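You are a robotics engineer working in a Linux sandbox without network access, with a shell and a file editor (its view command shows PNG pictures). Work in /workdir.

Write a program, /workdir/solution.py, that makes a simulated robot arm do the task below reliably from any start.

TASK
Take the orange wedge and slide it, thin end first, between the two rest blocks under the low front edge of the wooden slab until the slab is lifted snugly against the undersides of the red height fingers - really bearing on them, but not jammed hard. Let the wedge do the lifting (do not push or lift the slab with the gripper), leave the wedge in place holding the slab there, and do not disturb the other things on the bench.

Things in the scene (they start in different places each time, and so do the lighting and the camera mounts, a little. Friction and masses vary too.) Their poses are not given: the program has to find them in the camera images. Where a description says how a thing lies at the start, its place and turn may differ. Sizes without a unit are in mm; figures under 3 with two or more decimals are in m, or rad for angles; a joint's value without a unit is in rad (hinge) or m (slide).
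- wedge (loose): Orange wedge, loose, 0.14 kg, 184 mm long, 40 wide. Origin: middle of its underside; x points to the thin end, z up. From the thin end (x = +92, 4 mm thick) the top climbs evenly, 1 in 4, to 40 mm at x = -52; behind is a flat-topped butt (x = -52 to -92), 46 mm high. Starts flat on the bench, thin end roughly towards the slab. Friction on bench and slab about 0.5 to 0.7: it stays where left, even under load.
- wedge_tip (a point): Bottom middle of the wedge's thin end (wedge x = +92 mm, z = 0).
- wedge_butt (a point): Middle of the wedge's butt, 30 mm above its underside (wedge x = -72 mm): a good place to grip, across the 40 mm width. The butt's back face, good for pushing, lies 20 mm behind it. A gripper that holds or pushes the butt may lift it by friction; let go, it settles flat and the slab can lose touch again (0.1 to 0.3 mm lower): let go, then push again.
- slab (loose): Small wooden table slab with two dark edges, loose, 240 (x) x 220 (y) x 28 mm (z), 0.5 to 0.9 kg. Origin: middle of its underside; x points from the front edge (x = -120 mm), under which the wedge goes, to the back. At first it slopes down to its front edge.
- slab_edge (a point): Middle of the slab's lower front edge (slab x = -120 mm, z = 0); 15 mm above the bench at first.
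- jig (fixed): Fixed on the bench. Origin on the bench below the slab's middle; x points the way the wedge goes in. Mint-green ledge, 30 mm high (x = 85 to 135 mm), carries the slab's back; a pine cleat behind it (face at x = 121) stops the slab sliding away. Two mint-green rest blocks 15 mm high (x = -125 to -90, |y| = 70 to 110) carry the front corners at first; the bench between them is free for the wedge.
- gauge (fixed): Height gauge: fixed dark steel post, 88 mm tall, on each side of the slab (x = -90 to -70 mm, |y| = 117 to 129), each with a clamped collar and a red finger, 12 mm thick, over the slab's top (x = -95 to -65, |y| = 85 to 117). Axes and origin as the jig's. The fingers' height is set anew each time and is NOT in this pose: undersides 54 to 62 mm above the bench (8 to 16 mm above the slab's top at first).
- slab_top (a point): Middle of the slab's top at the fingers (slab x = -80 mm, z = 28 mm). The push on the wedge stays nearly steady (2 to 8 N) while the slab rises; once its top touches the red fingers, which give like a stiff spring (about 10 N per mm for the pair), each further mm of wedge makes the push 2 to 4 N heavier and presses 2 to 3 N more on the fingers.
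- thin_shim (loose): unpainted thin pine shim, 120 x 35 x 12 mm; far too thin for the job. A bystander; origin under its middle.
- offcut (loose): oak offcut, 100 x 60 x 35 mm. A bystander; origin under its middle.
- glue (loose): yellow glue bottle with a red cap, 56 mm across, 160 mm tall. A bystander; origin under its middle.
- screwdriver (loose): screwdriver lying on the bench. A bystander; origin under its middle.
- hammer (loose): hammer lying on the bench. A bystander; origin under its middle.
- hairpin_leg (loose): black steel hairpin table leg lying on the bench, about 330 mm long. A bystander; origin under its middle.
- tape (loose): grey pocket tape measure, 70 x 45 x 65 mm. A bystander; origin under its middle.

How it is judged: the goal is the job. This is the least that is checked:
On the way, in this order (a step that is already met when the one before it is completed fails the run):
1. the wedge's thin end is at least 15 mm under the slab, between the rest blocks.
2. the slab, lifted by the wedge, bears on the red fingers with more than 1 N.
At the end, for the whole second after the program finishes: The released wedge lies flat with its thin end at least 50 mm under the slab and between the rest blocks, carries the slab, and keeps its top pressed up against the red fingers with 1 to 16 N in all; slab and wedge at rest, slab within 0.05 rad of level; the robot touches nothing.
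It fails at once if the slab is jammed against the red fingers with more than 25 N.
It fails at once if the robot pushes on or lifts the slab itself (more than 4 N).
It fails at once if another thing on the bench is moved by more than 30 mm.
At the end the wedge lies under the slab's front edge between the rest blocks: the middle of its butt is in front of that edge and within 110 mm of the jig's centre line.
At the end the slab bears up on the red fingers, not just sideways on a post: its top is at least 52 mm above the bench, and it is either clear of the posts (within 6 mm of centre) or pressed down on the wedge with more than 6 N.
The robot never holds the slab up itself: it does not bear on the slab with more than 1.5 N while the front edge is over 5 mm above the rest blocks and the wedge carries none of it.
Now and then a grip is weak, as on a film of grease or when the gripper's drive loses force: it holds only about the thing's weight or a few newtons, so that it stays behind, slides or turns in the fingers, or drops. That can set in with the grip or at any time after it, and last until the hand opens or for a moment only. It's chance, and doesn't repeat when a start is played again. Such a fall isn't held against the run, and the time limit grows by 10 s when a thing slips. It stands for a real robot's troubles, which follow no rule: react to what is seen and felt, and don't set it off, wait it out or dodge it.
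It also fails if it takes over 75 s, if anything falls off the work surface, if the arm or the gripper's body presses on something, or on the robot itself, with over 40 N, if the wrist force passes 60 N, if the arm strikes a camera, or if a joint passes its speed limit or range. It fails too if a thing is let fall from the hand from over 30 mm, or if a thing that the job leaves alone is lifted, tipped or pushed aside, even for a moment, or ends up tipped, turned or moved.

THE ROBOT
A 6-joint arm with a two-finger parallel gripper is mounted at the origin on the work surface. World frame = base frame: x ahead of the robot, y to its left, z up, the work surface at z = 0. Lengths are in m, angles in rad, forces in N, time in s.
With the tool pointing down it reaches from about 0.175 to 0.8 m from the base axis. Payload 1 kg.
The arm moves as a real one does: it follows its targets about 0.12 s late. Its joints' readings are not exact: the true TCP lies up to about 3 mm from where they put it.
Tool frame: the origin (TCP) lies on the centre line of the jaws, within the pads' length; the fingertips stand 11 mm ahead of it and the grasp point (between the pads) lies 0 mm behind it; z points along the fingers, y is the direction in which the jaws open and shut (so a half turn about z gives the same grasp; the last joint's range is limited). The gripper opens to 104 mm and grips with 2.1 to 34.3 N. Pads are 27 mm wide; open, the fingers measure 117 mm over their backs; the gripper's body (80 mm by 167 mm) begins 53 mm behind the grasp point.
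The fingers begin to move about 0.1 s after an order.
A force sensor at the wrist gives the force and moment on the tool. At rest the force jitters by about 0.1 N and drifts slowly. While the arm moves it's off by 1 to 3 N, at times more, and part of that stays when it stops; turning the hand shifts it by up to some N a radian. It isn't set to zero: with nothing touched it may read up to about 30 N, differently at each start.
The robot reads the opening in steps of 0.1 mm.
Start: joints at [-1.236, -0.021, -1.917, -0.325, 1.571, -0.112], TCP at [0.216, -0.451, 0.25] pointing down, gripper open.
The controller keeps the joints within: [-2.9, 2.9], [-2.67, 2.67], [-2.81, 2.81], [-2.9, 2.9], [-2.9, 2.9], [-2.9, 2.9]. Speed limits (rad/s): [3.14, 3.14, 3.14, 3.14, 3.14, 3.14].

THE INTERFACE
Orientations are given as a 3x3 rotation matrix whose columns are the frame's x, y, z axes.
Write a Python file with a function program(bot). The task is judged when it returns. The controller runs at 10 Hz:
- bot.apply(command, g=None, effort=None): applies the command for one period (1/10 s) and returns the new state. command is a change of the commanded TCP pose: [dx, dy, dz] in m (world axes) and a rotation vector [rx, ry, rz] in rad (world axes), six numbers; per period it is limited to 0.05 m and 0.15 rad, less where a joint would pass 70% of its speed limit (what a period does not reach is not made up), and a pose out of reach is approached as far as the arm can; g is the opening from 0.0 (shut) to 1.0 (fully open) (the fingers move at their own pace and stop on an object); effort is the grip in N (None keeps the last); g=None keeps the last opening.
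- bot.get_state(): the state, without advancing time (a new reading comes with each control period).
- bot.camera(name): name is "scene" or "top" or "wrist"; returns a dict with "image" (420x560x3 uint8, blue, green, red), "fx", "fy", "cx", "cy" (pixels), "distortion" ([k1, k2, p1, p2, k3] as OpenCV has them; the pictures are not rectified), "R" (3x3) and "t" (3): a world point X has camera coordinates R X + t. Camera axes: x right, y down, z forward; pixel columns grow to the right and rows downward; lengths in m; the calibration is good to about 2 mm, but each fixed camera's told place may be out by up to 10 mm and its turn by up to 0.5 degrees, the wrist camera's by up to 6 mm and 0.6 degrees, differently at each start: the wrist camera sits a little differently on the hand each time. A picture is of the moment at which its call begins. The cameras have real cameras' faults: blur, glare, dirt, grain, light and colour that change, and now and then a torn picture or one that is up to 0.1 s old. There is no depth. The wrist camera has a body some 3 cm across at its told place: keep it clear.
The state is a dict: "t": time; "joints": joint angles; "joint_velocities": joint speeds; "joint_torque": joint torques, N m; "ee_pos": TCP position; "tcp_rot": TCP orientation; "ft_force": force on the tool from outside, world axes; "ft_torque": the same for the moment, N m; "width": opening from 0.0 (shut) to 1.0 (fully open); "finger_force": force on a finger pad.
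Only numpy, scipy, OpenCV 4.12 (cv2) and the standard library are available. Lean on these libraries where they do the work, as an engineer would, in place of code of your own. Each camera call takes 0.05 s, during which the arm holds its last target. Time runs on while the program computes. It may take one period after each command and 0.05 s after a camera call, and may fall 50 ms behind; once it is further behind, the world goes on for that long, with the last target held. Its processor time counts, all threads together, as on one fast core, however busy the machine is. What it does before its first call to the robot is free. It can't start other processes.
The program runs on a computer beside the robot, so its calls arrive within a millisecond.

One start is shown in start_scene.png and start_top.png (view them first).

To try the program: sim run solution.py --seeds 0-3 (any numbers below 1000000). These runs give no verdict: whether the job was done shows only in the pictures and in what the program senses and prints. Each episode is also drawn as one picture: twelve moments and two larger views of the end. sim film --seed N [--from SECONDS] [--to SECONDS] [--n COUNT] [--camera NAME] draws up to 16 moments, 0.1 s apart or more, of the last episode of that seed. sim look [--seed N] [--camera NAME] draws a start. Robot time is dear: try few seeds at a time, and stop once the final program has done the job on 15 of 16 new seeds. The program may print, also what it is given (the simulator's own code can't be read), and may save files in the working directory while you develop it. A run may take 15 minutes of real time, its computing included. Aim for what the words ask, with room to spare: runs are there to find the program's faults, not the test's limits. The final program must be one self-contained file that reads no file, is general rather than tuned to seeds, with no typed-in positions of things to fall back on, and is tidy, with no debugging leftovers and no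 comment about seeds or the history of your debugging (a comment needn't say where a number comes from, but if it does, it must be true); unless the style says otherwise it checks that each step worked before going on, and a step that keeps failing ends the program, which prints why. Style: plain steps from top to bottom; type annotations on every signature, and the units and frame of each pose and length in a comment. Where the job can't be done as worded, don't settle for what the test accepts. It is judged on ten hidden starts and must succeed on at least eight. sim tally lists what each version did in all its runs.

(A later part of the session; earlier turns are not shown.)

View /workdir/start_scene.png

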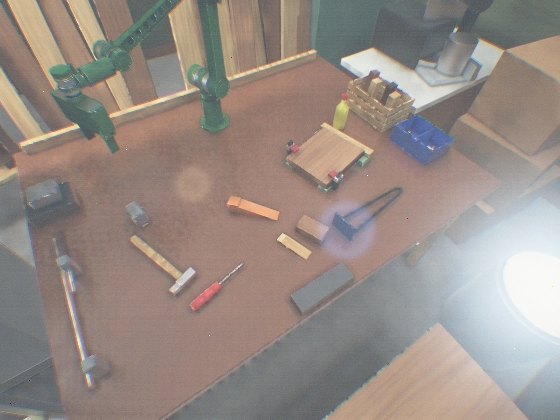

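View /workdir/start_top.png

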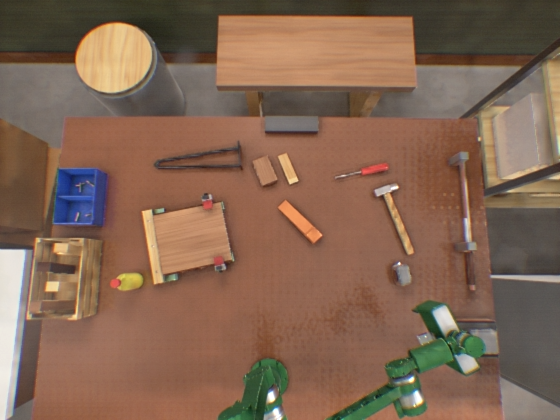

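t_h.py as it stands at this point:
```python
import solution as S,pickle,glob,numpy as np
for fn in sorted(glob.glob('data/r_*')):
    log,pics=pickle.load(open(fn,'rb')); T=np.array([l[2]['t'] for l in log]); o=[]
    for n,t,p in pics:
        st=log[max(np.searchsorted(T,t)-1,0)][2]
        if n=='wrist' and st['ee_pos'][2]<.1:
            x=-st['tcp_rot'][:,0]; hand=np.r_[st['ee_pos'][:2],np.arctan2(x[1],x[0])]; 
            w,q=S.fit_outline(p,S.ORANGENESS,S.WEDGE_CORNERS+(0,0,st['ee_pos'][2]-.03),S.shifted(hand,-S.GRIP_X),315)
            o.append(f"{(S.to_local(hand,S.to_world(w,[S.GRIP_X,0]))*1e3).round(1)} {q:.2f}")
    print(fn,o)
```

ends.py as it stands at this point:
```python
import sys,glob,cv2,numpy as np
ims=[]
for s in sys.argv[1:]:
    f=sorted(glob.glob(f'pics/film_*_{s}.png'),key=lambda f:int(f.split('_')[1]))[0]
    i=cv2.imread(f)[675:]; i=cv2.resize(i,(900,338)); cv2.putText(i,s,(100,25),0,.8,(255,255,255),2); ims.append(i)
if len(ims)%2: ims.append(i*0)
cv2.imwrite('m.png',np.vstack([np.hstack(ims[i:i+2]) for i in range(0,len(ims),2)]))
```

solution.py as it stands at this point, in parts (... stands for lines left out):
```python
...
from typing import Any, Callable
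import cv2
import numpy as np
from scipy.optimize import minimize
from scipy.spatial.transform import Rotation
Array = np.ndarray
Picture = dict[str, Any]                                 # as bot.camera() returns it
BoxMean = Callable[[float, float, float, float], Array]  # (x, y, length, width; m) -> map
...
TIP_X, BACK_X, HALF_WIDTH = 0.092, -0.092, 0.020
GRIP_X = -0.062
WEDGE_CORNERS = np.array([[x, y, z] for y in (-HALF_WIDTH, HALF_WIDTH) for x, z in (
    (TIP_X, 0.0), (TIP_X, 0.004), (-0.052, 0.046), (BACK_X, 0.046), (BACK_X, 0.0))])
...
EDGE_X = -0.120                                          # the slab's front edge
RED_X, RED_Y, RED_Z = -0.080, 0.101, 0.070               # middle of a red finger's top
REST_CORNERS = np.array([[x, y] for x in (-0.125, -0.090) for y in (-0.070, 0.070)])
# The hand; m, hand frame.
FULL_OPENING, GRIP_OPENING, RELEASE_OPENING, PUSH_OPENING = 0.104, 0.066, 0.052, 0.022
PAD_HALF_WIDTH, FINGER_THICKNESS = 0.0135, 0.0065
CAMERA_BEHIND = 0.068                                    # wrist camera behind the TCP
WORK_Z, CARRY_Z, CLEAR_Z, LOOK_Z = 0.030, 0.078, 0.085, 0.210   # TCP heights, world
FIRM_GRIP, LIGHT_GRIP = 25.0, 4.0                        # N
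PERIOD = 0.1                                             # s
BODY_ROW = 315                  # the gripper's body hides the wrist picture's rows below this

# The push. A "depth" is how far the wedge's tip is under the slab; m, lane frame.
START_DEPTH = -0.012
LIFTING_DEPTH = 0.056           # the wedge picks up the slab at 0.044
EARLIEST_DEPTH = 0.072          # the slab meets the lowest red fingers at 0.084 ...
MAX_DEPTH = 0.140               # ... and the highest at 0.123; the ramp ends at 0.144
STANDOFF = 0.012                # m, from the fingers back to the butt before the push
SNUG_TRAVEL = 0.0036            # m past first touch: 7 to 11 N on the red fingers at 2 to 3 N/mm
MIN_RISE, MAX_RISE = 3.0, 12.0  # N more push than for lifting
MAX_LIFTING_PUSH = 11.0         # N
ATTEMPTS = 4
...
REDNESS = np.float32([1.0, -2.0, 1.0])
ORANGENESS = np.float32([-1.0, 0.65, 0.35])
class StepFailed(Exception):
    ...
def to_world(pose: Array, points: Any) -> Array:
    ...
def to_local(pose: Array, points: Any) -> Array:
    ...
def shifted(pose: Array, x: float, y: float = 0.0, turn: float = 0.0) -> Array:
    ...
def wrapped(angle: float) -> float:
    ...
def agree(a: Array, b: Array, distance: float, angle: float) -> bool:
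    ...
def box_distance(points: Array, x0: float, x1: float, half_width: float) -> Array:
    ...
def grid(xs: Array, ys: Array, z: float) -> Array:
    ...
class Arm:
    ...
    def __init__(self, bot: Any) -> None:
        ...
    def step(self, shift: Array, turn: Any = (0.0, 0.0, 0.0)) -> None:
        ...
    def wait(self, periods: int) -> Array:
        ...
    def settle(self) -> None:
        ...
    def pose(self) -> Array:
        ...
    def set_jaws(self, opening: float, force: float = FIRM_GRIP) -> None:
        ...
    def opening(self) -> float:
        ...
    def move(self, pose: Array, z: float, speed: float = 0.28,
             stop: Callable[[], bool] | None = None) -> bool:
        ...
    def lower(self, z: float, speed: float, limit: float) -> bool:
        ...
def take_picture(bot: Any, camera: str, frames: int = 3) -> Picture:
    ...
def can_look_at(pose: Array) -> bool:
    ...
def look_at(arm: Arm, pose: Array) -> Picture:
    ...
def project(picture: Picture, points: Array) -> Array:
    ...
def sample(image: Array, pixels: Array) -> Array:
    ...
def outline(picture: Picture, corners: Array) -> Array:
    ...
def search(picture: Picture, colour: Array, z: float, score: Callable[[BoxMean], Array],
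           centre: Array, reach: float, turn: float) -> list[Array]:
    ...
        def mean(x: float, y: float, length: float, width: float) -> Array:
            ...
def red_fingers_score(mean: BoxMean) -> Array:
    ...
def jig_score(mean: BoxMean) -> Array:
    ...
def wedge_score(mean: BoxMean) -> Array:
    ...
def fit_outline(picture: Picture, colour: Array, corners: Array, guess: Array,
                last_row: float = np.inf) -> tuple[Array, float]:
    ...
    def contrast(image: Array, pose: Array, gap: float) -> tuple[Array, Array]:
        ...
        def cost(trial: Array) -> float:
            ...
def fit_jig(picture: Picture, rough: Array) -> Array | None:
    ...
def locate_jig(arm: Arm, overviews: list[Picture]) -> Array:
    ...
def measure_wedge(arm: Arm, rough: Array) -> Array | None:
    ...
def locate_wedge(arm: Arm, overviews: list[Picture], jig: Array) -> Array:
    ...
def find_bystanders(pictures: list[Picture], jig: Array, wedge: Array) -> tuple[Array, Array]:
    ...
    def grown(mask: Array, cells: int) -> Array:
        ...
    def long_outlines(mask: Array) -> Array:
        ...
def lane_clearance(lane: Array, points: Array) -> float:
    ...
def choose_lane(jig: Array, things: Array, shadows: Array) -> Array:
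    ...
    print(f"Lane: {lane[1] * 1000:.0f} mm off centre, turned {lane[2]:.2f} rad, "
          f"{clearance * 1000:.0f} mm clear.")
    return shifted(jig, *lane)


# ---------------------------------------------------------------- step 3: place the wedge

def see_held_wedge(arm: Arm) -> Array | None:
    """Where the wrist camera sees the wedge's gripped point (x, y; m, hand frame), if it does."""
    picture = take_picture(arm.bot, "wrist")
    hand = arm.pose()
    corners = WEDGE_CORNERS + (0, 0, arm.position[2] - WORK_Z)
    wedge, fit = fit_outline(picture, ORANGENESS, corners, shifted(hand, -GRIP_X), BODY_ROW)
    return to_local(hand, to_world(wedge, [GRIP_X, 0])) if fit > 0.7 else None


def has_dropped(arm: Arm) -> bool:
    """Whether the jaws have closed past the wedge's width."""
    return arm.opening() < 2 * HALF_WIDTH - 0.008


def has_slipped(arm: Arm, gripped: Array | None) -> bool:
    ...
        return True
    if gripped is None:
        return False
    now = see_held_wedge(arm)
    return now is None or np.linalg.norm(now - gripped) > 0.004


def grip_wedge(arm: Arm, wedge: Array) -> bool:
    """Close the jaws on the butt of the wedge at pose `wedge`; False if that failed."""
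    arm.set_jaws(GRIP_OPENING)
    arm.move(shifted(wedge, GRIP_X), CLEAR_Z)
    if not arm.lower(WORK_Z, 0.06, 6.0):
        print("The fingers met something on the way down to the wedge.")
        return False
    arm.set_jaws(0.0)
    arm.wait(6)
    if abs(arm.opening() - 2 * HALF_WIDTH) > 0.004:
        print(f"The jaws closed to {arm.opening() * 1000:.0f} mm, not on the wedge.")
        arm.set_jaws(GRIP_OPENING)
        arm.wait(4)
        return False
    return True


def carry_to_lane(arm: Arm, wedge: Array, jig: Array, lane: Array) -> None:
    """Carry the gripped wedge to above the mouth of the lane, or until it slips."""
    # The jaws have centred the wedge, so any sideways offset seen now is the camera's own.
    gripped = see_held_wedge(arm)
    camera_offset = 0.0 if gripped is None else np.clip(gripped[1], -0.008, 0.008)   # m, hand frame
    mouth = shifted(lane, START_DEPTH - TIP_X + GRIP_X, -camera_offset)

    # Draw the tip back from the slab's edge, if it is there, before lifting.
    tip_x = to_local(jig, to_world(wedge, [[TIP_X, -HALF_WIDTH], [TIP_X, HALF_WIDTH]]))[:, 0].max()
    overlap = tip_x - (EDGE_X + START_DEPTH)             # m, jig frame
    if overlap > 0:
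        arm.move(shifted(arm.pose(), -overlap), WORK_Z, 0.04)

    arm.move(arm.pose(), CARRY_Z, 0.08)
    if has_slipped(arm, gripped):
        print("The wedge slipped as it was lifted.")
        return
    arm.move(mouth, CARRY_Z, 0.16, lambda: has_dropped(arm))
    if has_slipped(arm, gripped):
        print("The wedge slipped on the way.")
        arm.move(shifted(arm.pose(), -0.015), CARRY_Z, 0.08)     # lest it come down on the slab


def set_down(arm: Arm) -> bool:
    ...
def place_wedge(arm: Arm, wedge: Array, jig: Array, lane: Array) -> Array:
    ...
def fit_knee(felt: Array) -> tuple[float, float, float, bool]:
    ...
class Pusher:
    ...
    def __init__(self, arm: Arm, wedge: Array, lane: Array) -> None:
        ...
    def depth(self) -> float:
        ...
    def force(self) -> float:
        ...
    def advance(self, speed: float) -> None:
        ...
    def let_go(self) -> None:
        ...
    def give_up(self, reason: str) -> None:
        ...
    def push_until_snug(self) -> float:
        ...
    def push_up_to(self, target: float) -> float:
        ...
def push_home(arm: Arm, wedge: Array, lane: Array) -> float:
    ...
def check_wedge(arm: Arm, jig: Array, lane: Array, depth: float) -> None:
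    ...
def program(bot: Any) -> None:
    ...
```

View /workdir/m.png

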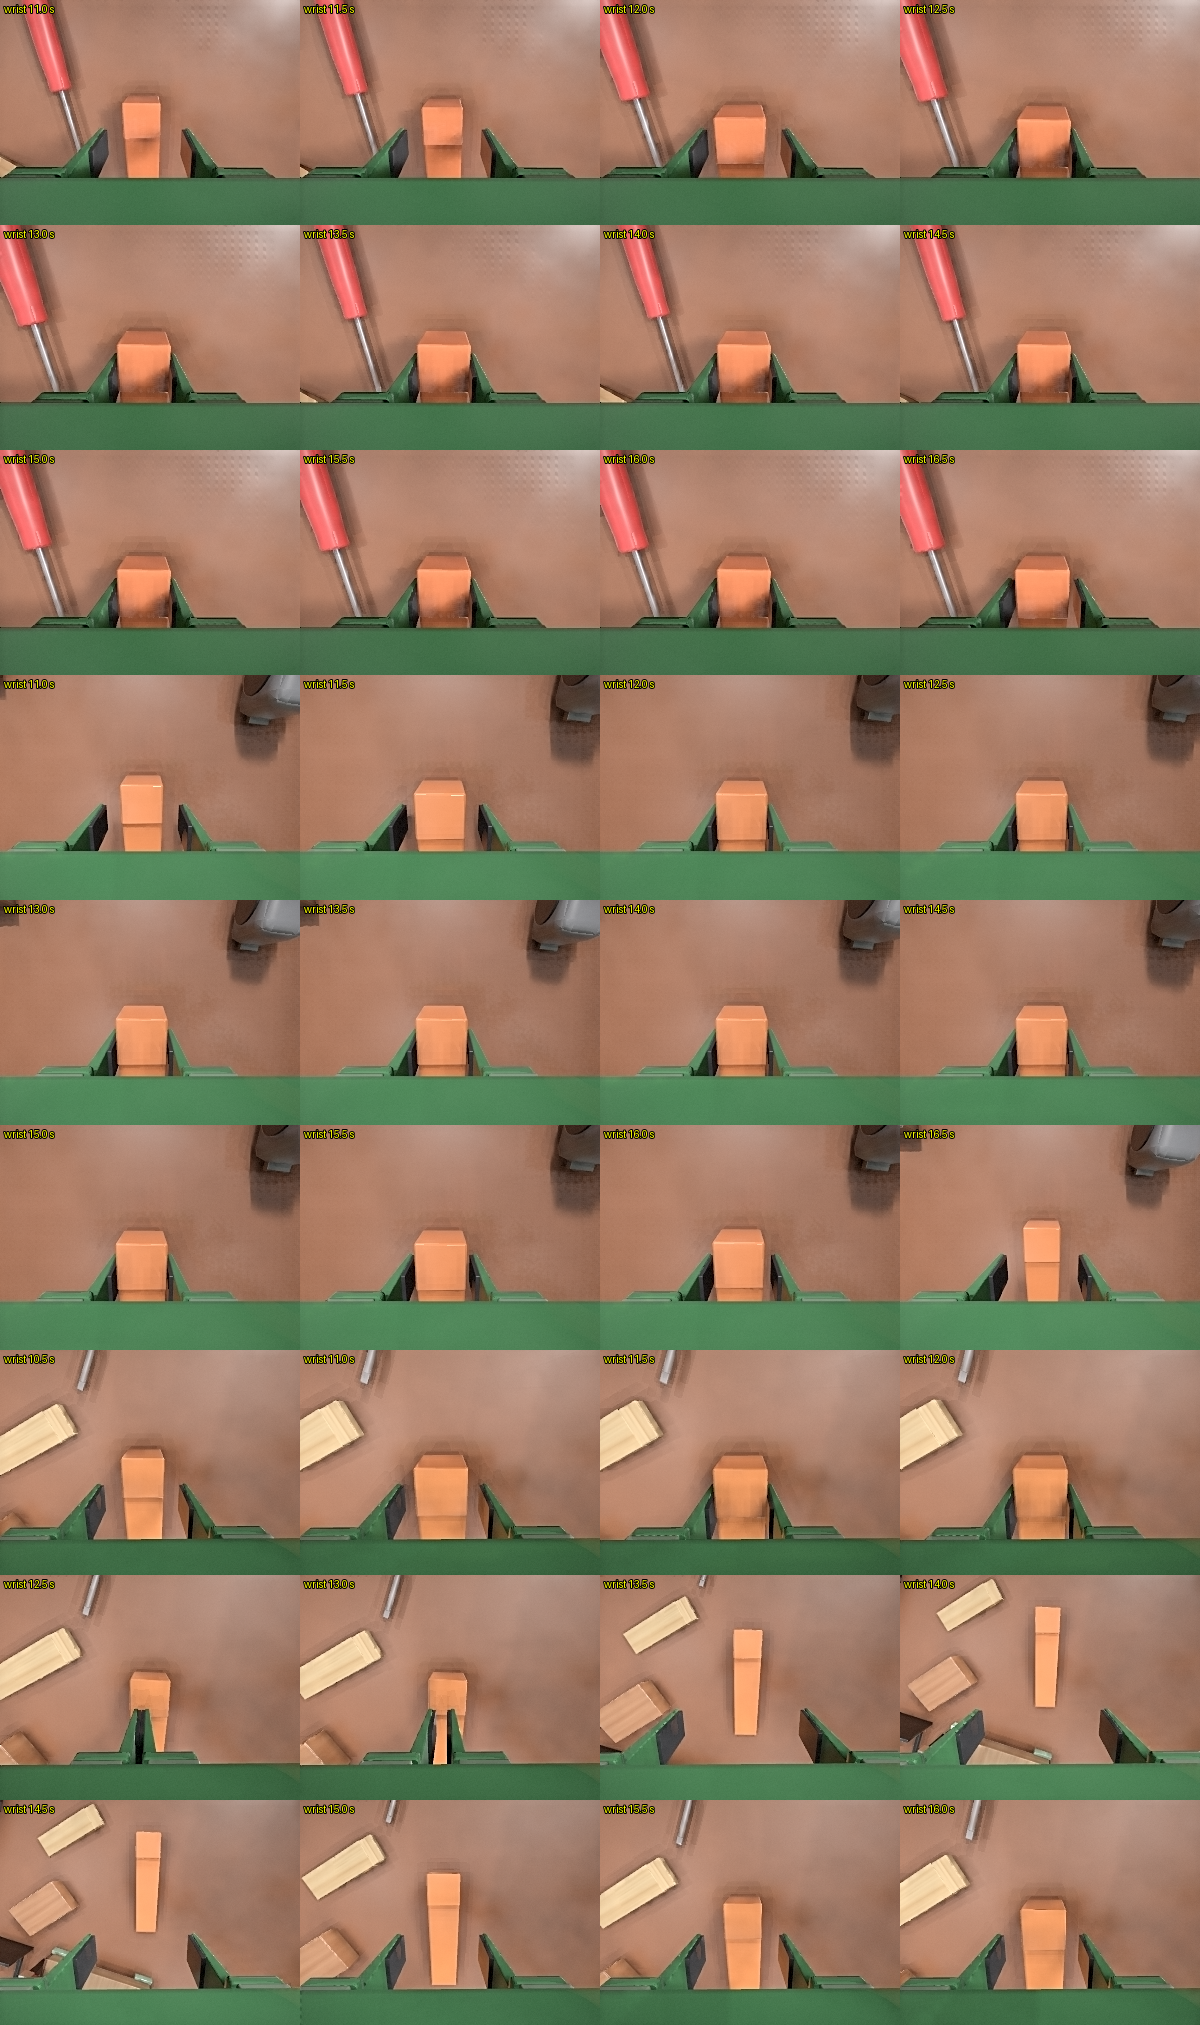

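```bash
cd /workdir; cat solution.py wrap.txt > dev.py; cat >> dev.py <<'E'
def has_slipped(arm,gripped):
    arm.wait(2); print(gripped,see_held_wedge(arm)); return False
def set_down(arm): raise StepFailed('clip ends')
E
sim run dev.py --seeds 2005,1010 | grep -v drawn
cat > t_h.py <<'E'
import solution as S,pickle,glob,numpy as np,cv2
def profile(p,st):
    u,v=S.project(p,st['ee_pos']+st['tcp_rot']@[.030,0,.030]).astype(int)
    g=cv2.GaussianBlur(p['image'].astype(np.float32),(0,0),1.5)[v-15:315,u-22:u+23].mean(1)
    return np.linalg.norm(np.gradient(np.log(g+8),axis=0),axis=1)
rows=[];ALL=[]
for fn in sorted(glob.glob('data/r_*')):
    log,pics=pickle.load(open(fn,'rb')); T=np.array([l[2]['t'] for l in log]); H=[]
    for n,t,p in pics:
        st=log[max(np.searchsorted(T,t)-1,0)][2]
        if n=='wrist' and st['ee_pos'][2]<.1: H.append((p,st))
    if not H: continue
    o=[]
    for p,st in H:
        if st['ee_pos'][2]<.05: p0,s0=p,st; continue
        a=profile(p0,s0); b=profile(dict(p0,image=p['image']),s0)
        o.append(round(np.corrcoef(a,b)[0,1],2))
        im=np.hstack([x['image'][160:340,190:350] for x in(p0,p)]).copy(); cv2.putText(im,str(o[-1]),(2,15),0,.5,(255,255,255)); rows.append(im)
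    print(fn,o)
while len(rows)%5: rows.append(rows[0]*0)
cv2.imwrite('m.png',np.vstack([np.hstack(rows[i:i+5]) for i in range(0,len(rows),5)]))
E
python3 t_h.py
```

View /workdir/m.png

```text
seed 2005: ran (17.8 s, 0.7 s of it while the program computed)
  peaks (forces smoothed over 0.04 s; joint_speed as a share of its limit): {'wrist_N': 1.92, 'joint_speed': 0.34}
  printed:
    Lane: 5 mm off centre, turned -0.10 rad, 18 mm clear.
    [0.01324117 0.00448713] [0.00019231 0.00504305]
    [0.01324117 0.00448713] [-6.81702013e-05  4.77253746e-03]
    Stopped: clip ends.
    data/r_274212.pkl
seed 1010: ran (17.04 s, 0.64 s of it while the program computed)
  peaks (forces smoothed over 0.04 s; joint_speed as a share of its limit): {'wrist_N': 1.86, 'joint_speed': 0.42}
  printed:
    Lane: 0 mm off centre, turned 0.00 rad, 50 mm clear.
    [0.00041522 0.00268286] None
    [0.00041522 0.00268286] None
    Stopped: clip ends.
    data/r_4309110.pkl
2 run
data/r_106443.pkl [np.float64(0.95)]
data/r_127888.pkl [np.float64(0.92)]
data/r_208529.pkl [np.float64(0.72)]
data/r_2189971.pkl [np.float64(0.9)]
data/r_2351789.pkl [np.float64(-0.24), np.float64(0.77)]
data/r_274212.pkl [np.float64(0.91), np.float64(0.73)]
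data/r_4309110.pkl [np.float64(0.98), np.float64(0.96)]
data/r_5379362.pkl [np.float64(0.96)]
data/r_5872837.pkl [np.float64(0.15)]
data/r_878253.pkl [np.float64(0.88)]
```

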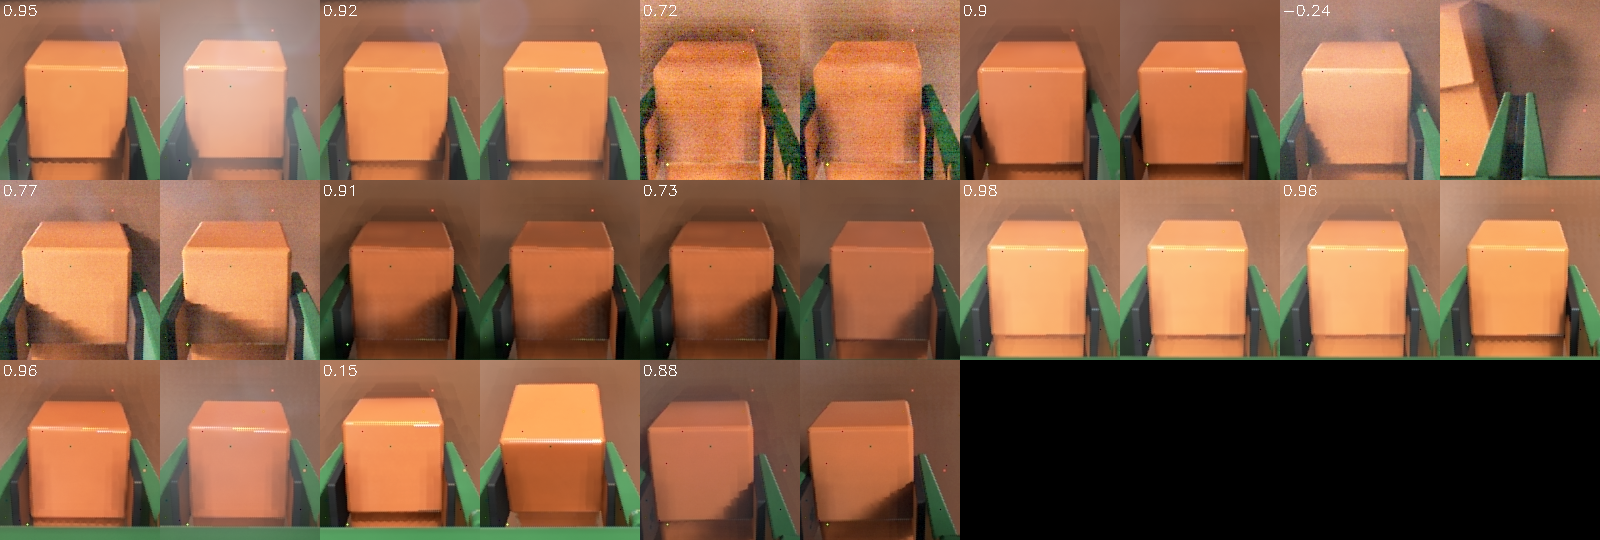

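```bash
cd /workdir; python3 - <<'E'
s=open('solution.py').read()
a=s.index('def see_held_wedge'); b=s.index('def has_dropped')
s=s[:a]+'''def camera_offset(picture: Picture, hand: Array) -> float:
    """The wrist camera's sideways error (m, hand frame), seen on a wedge that the jaws centre."""
    wedge, fit = fit_outline(picture, ORANGENESS, WEDGE_CORNERS, shifted(hand, -GRIP_X), BODY_ROW)
    offset = to_local(hand, to_world(wedge, [GRIP_X, 0]))[1]
    return float(np.clip(offset, -0.008, 0.008)) if fit > 0.6 else 0.0


def butt_edges(arm: Arm, picture: Picture) -> Array:
    """Edge strength, row by row, down the middle of the gripped butt in a wrist picture."""
    column = int(project(picture, arm.position)[0])
    smooth = cv2.GaussianBlur(picture["image"].astype(np.float32), (0, 0), 1.5)
    strip = smooth[BUTT_ROW:BODY_ROW, column - 22:column + 23].mean(1)
    return np.linalg.norm(np.gradient(np.log(strip + 8), axis=0), axis=1)


'''+s[b:]
a=s.index('def has_slipped'); b=s.index('def grip_wedge')
s=s[:a]+'''def has_slipped(arm: Arm, gripped: Array) -> bool:
    """Whether the wedge is gone, or its butt_edges no longer match those when `gripped`."""
    arm.wait(2)
    if has_dropped(arm):
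        return True
    return np.corrcoef(gripped, butt_edges(arm, take_picture(arm.bot, "wrist")))[0, 1] < 0.4


'''+s[b:]
a=s.index('    # The jaws have centred the wedge'); b=s.index('    # Draw the tip back')
s=s[:a]+'''    picture = take_picture(arm.bot, "wrist")
    gripped = butt_edges(arm, picture)
    mouth = shifted(lane, START_DEPTH - TIP_X + GRIP_X, -camera_offset(picture, arm.pose()))

'''+s[b:]
s=s.replace("BODY_ROW = 315                  # the gripper's body hides the wrist picture's rows below this","BUTT_ROW, BODY_ROW = 180, 315   # wrist picture rows: above a gripped butt, above the gripper's body")
open('solution.py','w').write(s)
E
python3 - <<'E'
import solution as S,pickle,glob,numpy as np,types
for fn in sorted(glob.glob('data/r_*')):
    log,pics=pickle.load(open(fn,'rb')); T=np.array([l[2]['t'] for l in log]); o=[]
    for n,t,p in pics:
        st=log[max(np.searchsorted(T,t)-1,0)][2]
        if n=='wrist' and st['ee_pos'][2]<.1:
            e=S.butt_edges(types.SimpleNamespace(position=st['ee_pos']),p)
            if st['ee_pos'][2]<.05: e0=e; x=-st['tcp_rot'][:,0]; o.append('off %.1f'%(1e3*S.camera_offset(p,np.r_[st['ee_pos'][:2],np.arctan2(x[1],x[0])])))
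            else: o.append('%.2f'%np.corrcoef(e0,e)[0,1])
    print(fn,o)
E
sed -n '/step 3/,/step 4/p' solution.py | head -90
```

```text
data/r_106443.pkl ['off 2.2', '0.94']
data/r_127888.pkl ['off 2.1', '0.92']
data/r_208529.pkl ['off 0.7', '0.74']
data/r_2189971.pkl ['off 1.3', '0.90']
data/r_2351789.pkl ['off 1.4', '-0.27', 'off 0.6', '0.76']
data/r_274212.pkl ['off 5.3', '0.90', '0.72']
data/r_4309110.pkl ['off 3.3', '0.98', '0.96']
data/r_5379362.pkl ['off 3.5', '0.96']
data/r_5872837.pkl ['off 1.7', '0.14']
data/r_6074861.pkl []
data/r_878253.pkl ['off -2.7', '0.87']
# ---------------------------------------------------------------- step 3: place the wedge

def camera_offset(picture: Picture, hand: Array) -> float:
    """The wrist camera's sideways error (m, hand frame), seen on a wedge that the jaws centre."""
    wedge, fit = fit_outline(picture, ORANGENESS, WEDGE_CORNERS, shifted(hand, -GRIP_X), BODY_ROW)
    offset = to_local(hand, to_world(wedge, [GRIP_X, 0]))[1]
    return float(np.clip(offset, -0.008, 0.008)) if fit > 0.6 else 0.0


def butt_edges(arm: Arm, picture: Picture) -> Array:
    """Edge strength, row by row, down the middle of the gripped butt in a wrist picture."""
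    column = int(project(picture, arm.position)[0])
    smooth = cv2.GaussianBlur(picture["image"].astype(np.float32), (0, 0), 1.5)
    strip = smooth[BUTT_ROW:BODY_ROW, column - 22:column + 23].mean(1)
    return np.linalg.norm(np.gradient(np.log(strip + 8), axis=0), axis=1)


def has_dropped(arm: Arm) -> bool:
    """Whether the jaws have closed past the wedge's width."""
    return arm.opening() < 2 * HALF_WIDTH - 0.008


def has_slipped(arm: Arm, gripped: Array) -> bool:
    """Whether the wedge is gone, or its butt_edges no longer match those when `gripped`."""
    arm.wait(2)
    if has_dropped(arm):
        return True
    return np.corrcoef(gripped, butt_edges(arm, take_picture(arm.bot, "wrist")))[0, 1] < 0.4


def grip_wedge(arm: Arm, wedge: Array) -> bool:
    """Close the jaws on the butt of the wedge at pose `wedge`; False if that failed."""
    arm.set_jaws(GRIP_OPENING)
    arm.move(shifted(wedge, GRIP_X), CLEAR_Z)
    if not arm.lower(WORK_Z, 0.06, 6.0):
        print("The fingers met something on the way down to the wedge.")
        return False
    arm.set_jaws(0.0)
    arm.wait(6)
    if abs(arm.opening() - 2 * HALF_WIDTH) > 0.004:
        print(f"The jaws closed to {arm.opening() * 1000:.0f} mm, not on the wedge.")
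        arm.set_jaws(GRIP_OPENING)
        arm.wait(4)
        return False
    return True


def carry_to_lane(arm: Arm, wedge: Array, jig: Array, lane: Array) -> None:
    """Carry the gripped wedge to above the mouth of the lane, or until it slips."""
    picture = take_picture(arm.bot, "wrist")
    gripped = butt_edges(arm, picture)
    mouth = shifted(lane, START_DEPTH - TIP_X + GRIP_X, -camera_offset(picture, arm.pose()))

    # Draw the tip back from the slab's edge, if it is there, before lifting.
    tip_x = to_local(jig, to_world(wedge, [[TIP_X, -HALF_WIDTH], [TIP_X, HALF_WIDTH]]))[:, 0].max()
    overlap = tip_x - (EDGE_X + START_DEPTH)             # m, jig frame
    if overlap > 0:
        arm.move(shifted(arm.pose(), -overlap), WORK_Z, 0.04)

    arm.move(arm.pose(), CARRY_Z, 0.08)
    if has_slipped(arm, gripped):
        print("The wedge slipped as it was lifted.")
        return
    arm.move(mouth, CARRY_Z, 0.16, lambda: has_dropped(arm))
    if has_slipped(arm, gripped):
        print("The wedge slipped on the way.")
        arm.move(shifted(arm.pose(), -0.015), CARRY_Z, 0.08)     # lest it come down on the slab


def set_down(arm: Arm) -> bool:
    """Lower the held wedge until the bench carries it and let go; False if it was dropped."""
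    if has_dropped(arm):
        return False
    if arm.lower(WORK_Z + 0.008, 0.05, 4.0):
        arm.lower(WORK_Z - 0.003, 0.015, 3.0)
    if arm.position[2] > WORK_Z + 0.004:
        print("The wedge touched down early; easing the grip to let it lie flat.")
        arm.set_jaws(0.0, LIGHT_GRIP)
        arm.wait(2)
        arm.lower(WORK_Z, 0.03, 10.0)
    arm.wait(2)
    if has_dropped(arm):
        return False
    arm.set_jaws(RELEASE_OPENING)
    arm.wait(4)
    return True


def place_wedge(arm: Arm, wedge: Array, jig: Array, lane: Array) -> Array:
    """Get the wedge to lie at the mouth of the lane; returns its pose there."""
```

```bash
cd /workdir; sim run solution.py --seeds 3000-3007 | grep -v -e drawn -e printed: | sed 's/(forces smoothed.*limit)//'; python3 ends.py $(seq 3000 3007)
```

View /workdir/m.png

```text
seed 3000: ran (45.06 s, 0.66 s of it while the program computed)
  peaks : {'wrist_N': 8.64, 'joint_speed': 0.43}
    Lane: 11 mm off centre, turned -0.21 rad, 18 mm clear.
    Lifting took 3.4 N; the push grew by 4.1 N in the last 3.7 mm.
    Pushed again with 7.4 N: the wedge went 0.4 mm further, to 123.0 mm.
    Done: the wedge holds the slab against the red fingers.
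seed 3001: ran (41.66 s, 0.66 s of it while the program computed)
  peaks : {'wrist_N': 10.76, 'joint_speed': 0.44}
    Lane: 0 mm off centre, turned 0.00 rad, 50 mm clear.
    Lifting took 3.9 N; the push grew by 4.5 N in the last 3.7 mm.
    Pushed again with 8.7 N: the wedge went 0.1 mm further, to 88.5 mm.
    Done: the wedge holds the slab against the red fingers.
seed 3002: ran (40.93 s, 0.62 s of it while the program computed)
  peaks : {'wrist_N': 13.23, 'joint_speed': 0.49}
    Lane: 0 mm off centre, turned 0.00 rad, 50 mm clear.
    Lifting took 3.6 N; the push grew by 4.9 N in the last 3.6 mm.
    Pushed again with 8.3 N: the wedge went -0.0 mm further, to 105.9 mm.
    Done: the wedge holds the slab against the red fingers.
seed 3003: ran (52.17 s, 0.67 s of it while the program computed)
  peaks : {'wrist_N': 9.19, 'joint_speed': 0.39}
    Lane: 0 mm off centre, turned 0.00 rad, 26 mm clear.
    The wedge slipped on the way.
    The wedge is not at the mouth of the lane yet.
    Lifting took 3.4 N; the push grew by 3.8 N in the last 3.7 mm.
    Pushed again with 6.7 N: the wedge went 0.1 mm further, to 100.3 mm.
    Done: the wedge holds the slab against the red fingers.
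seed 3004: ran (46.83 s, 0.62 s of it while the program computed)
  peaks : {'wrist_N': 9.06, 'joint_speed': 0.36}
    Lane: 0 mm off centre, turned -0.10 rad, 23 mm clear.
    Lifting took 3.5 N; the push grew by 5.5 N in the last 3.8 mm.
    Pushed again with 9.0 N: the wedge went -0.1 mm further, to 122.8 mm.
    Done: the wedge holds the slab against the red fingers.
seed 3005: ran (45.48 s, 0.53 s of it while the program computed)
  peaks : {'wrist_N': 7.52, 'joint_speed': 0.41}
    Lane: 0 mm off centre, turned 0.00 rad, 50 mm clear.
    Lifting took 3.2 N; the push grew by 4.4 N in the last 3.7 mm.
    Pushed again with 7.2 N: the wedge went 0.0 mm further, to 121.3 mm.
    Done: the wedge holds the slab against the red fingers.
seed 3006: ran (38.19 s, 0.59 s of it while the program computed)
  peaks : {'wrist_N': 10.58, 'joint_speed': 0.42}
    Lane: 0 mm off centre, turned 0.00 rad, 50 mm clear.
    Lifting took 2.8 N; the push grew by 4.0 N in the last 3.7 mm.
    Pushed again with 6.7 N: the wedge went 0.1 mm further, to 89.4 mm.
    Done: the wedge holds the slab against the red fingers.
seed 3007: stopped at 11.56 s: the arm or the gripper's body pressed on something with over 40 N (11.56 s, 0.27 s of it while the program computed)
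  peaks : {'wrist_N': 52.24, 'joint_speed': 0.53}
8 run
```

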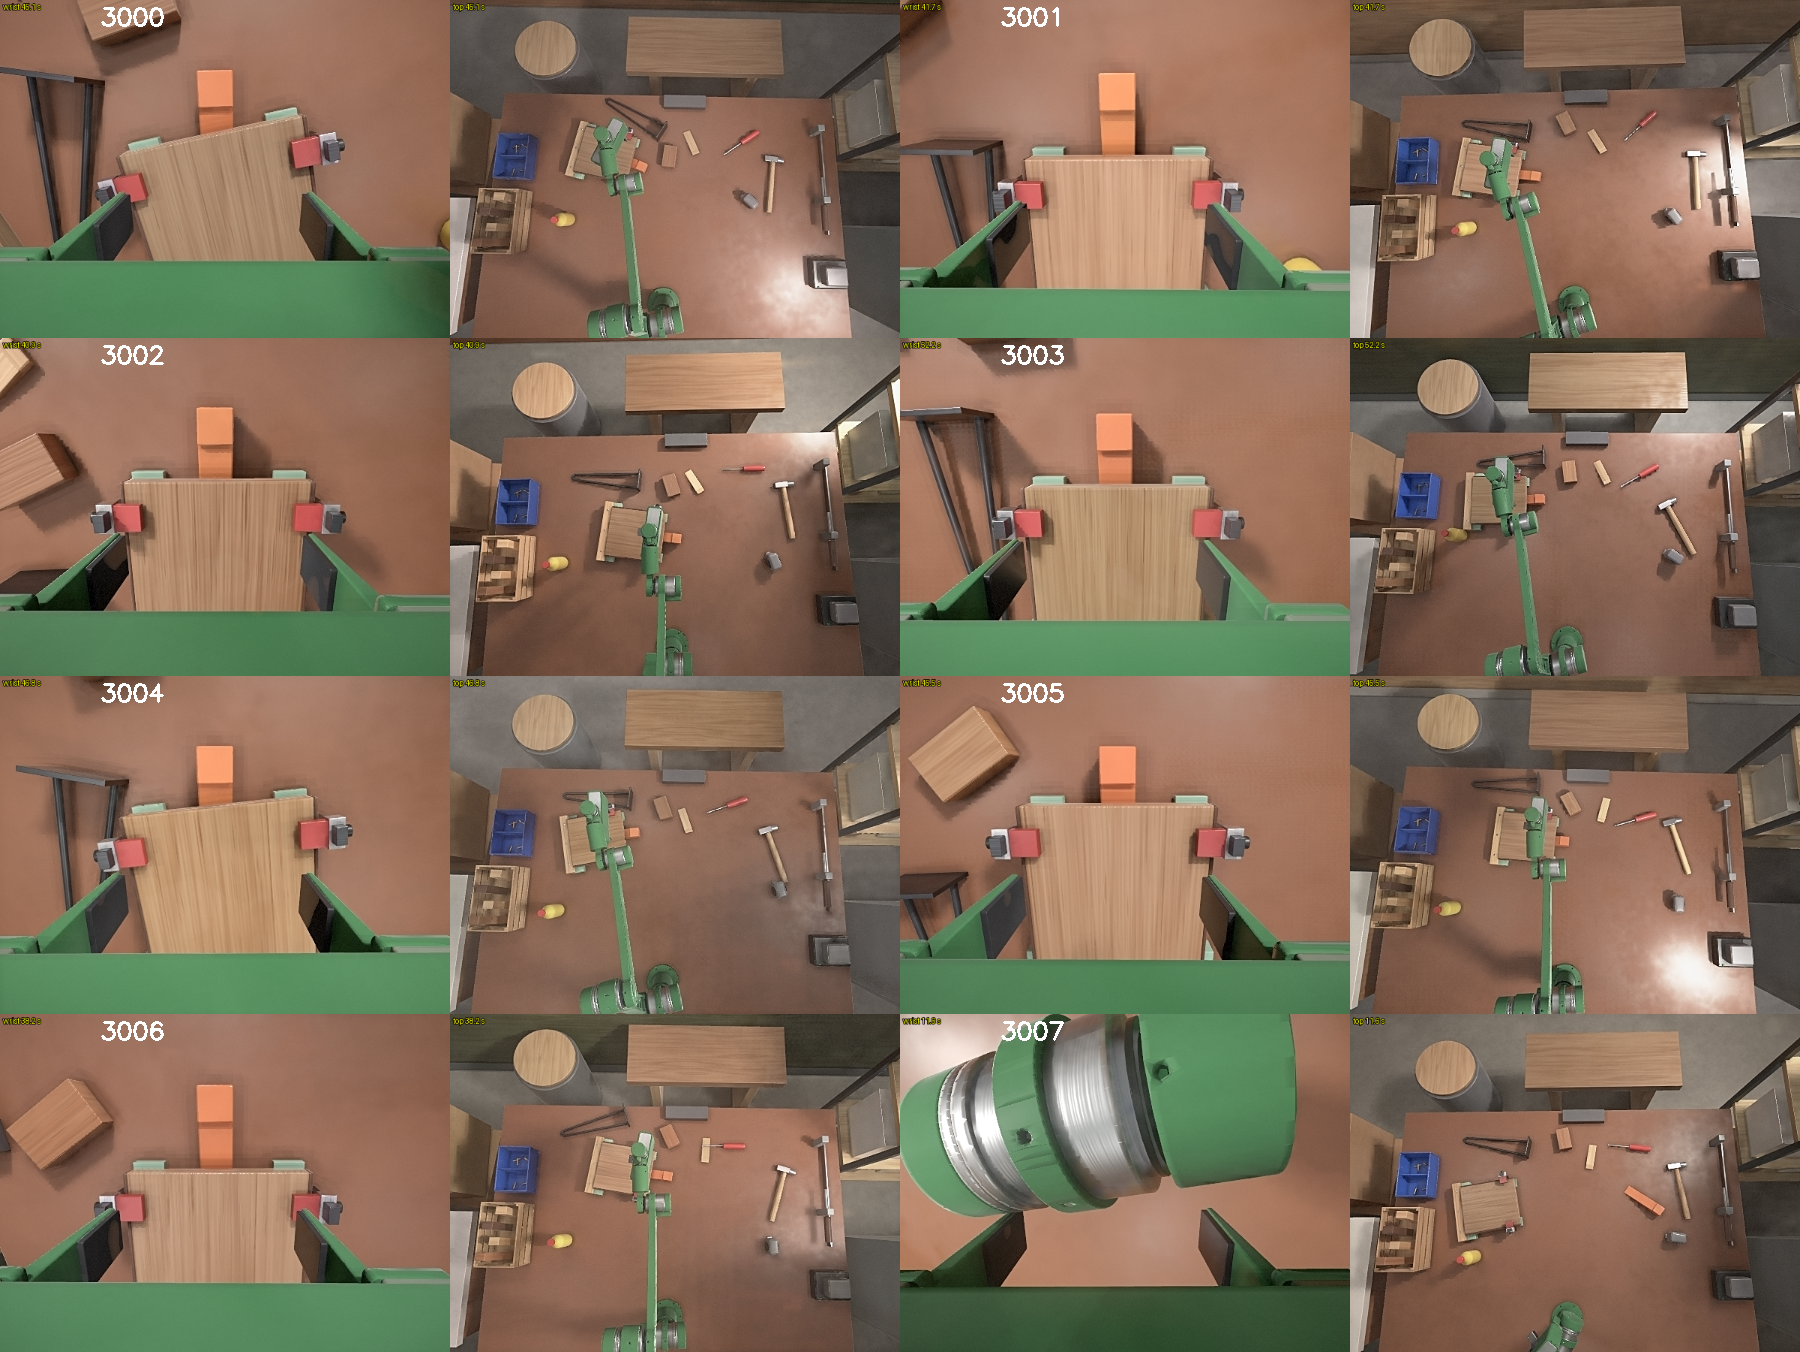

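```bash
cd /workdir; cat solution.py wrap.txt > dev.py; cat >> dev.py <<'E'
_fj=fit_jig
def fit_jig(p,rough):
    print(rough,_fj(p,rough)); raise StepFailed('clip ends')
E
cp pics/film_*_3007.png m2.png; sim film --seed 3003 --from 12 --to 18 --n 8 --camera wrist; cp pics/$(ls -t pics | head -1) m3.png;  sim run dev.py --seeds 3007 | grep -v drawn
python3 - <<'E'
import solution as S,pickle,glob,os,numpy as np,cv2
fn=max(glob.glob('data/r_*'),key=os.path.getmtime); pics=pickle.load(open(fn,'rb'))[1]
for n,t,v in pics[:2]: print(n,[x.round(2) for x in S.search(v,S.REDNESS,.065,S.jig_score,np.array([.45,0,0]),.48,np.pi)])
cv2.imwrite('m.png',np.hstack([p['image'] for n,t,p in pics]))
E
```

View /workdir/m.png

View /workdir/m2.png

View /workdir/m3.png

```text
picture: /workdir/pics/part_5_3003.png
seed 3007: ran (6.64 s, 0.29 s of it while the program computed)
  peaks (forces smoothed over 0.04 s; joint_speed as a share of its limit): {'wrist_N': 0.67, 'joint_speed': 0.36}
  printed:
    [ 0.57905246  0.46111329 -1.30899694] None
    Stopped: clip ends.
    data/r_1495559.pkl
1 run
top [array([ 0.58,  0.46, -1.31]), array([ 0.47, -0.38,  1.22]), array([ 0.39,  0.47, -1.83])]
scene [array([0.47, 0.35, 1.75]), array([ 0.43,  0.48, -2.36]), array([-0.01,  0.12, -2.27])]
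```

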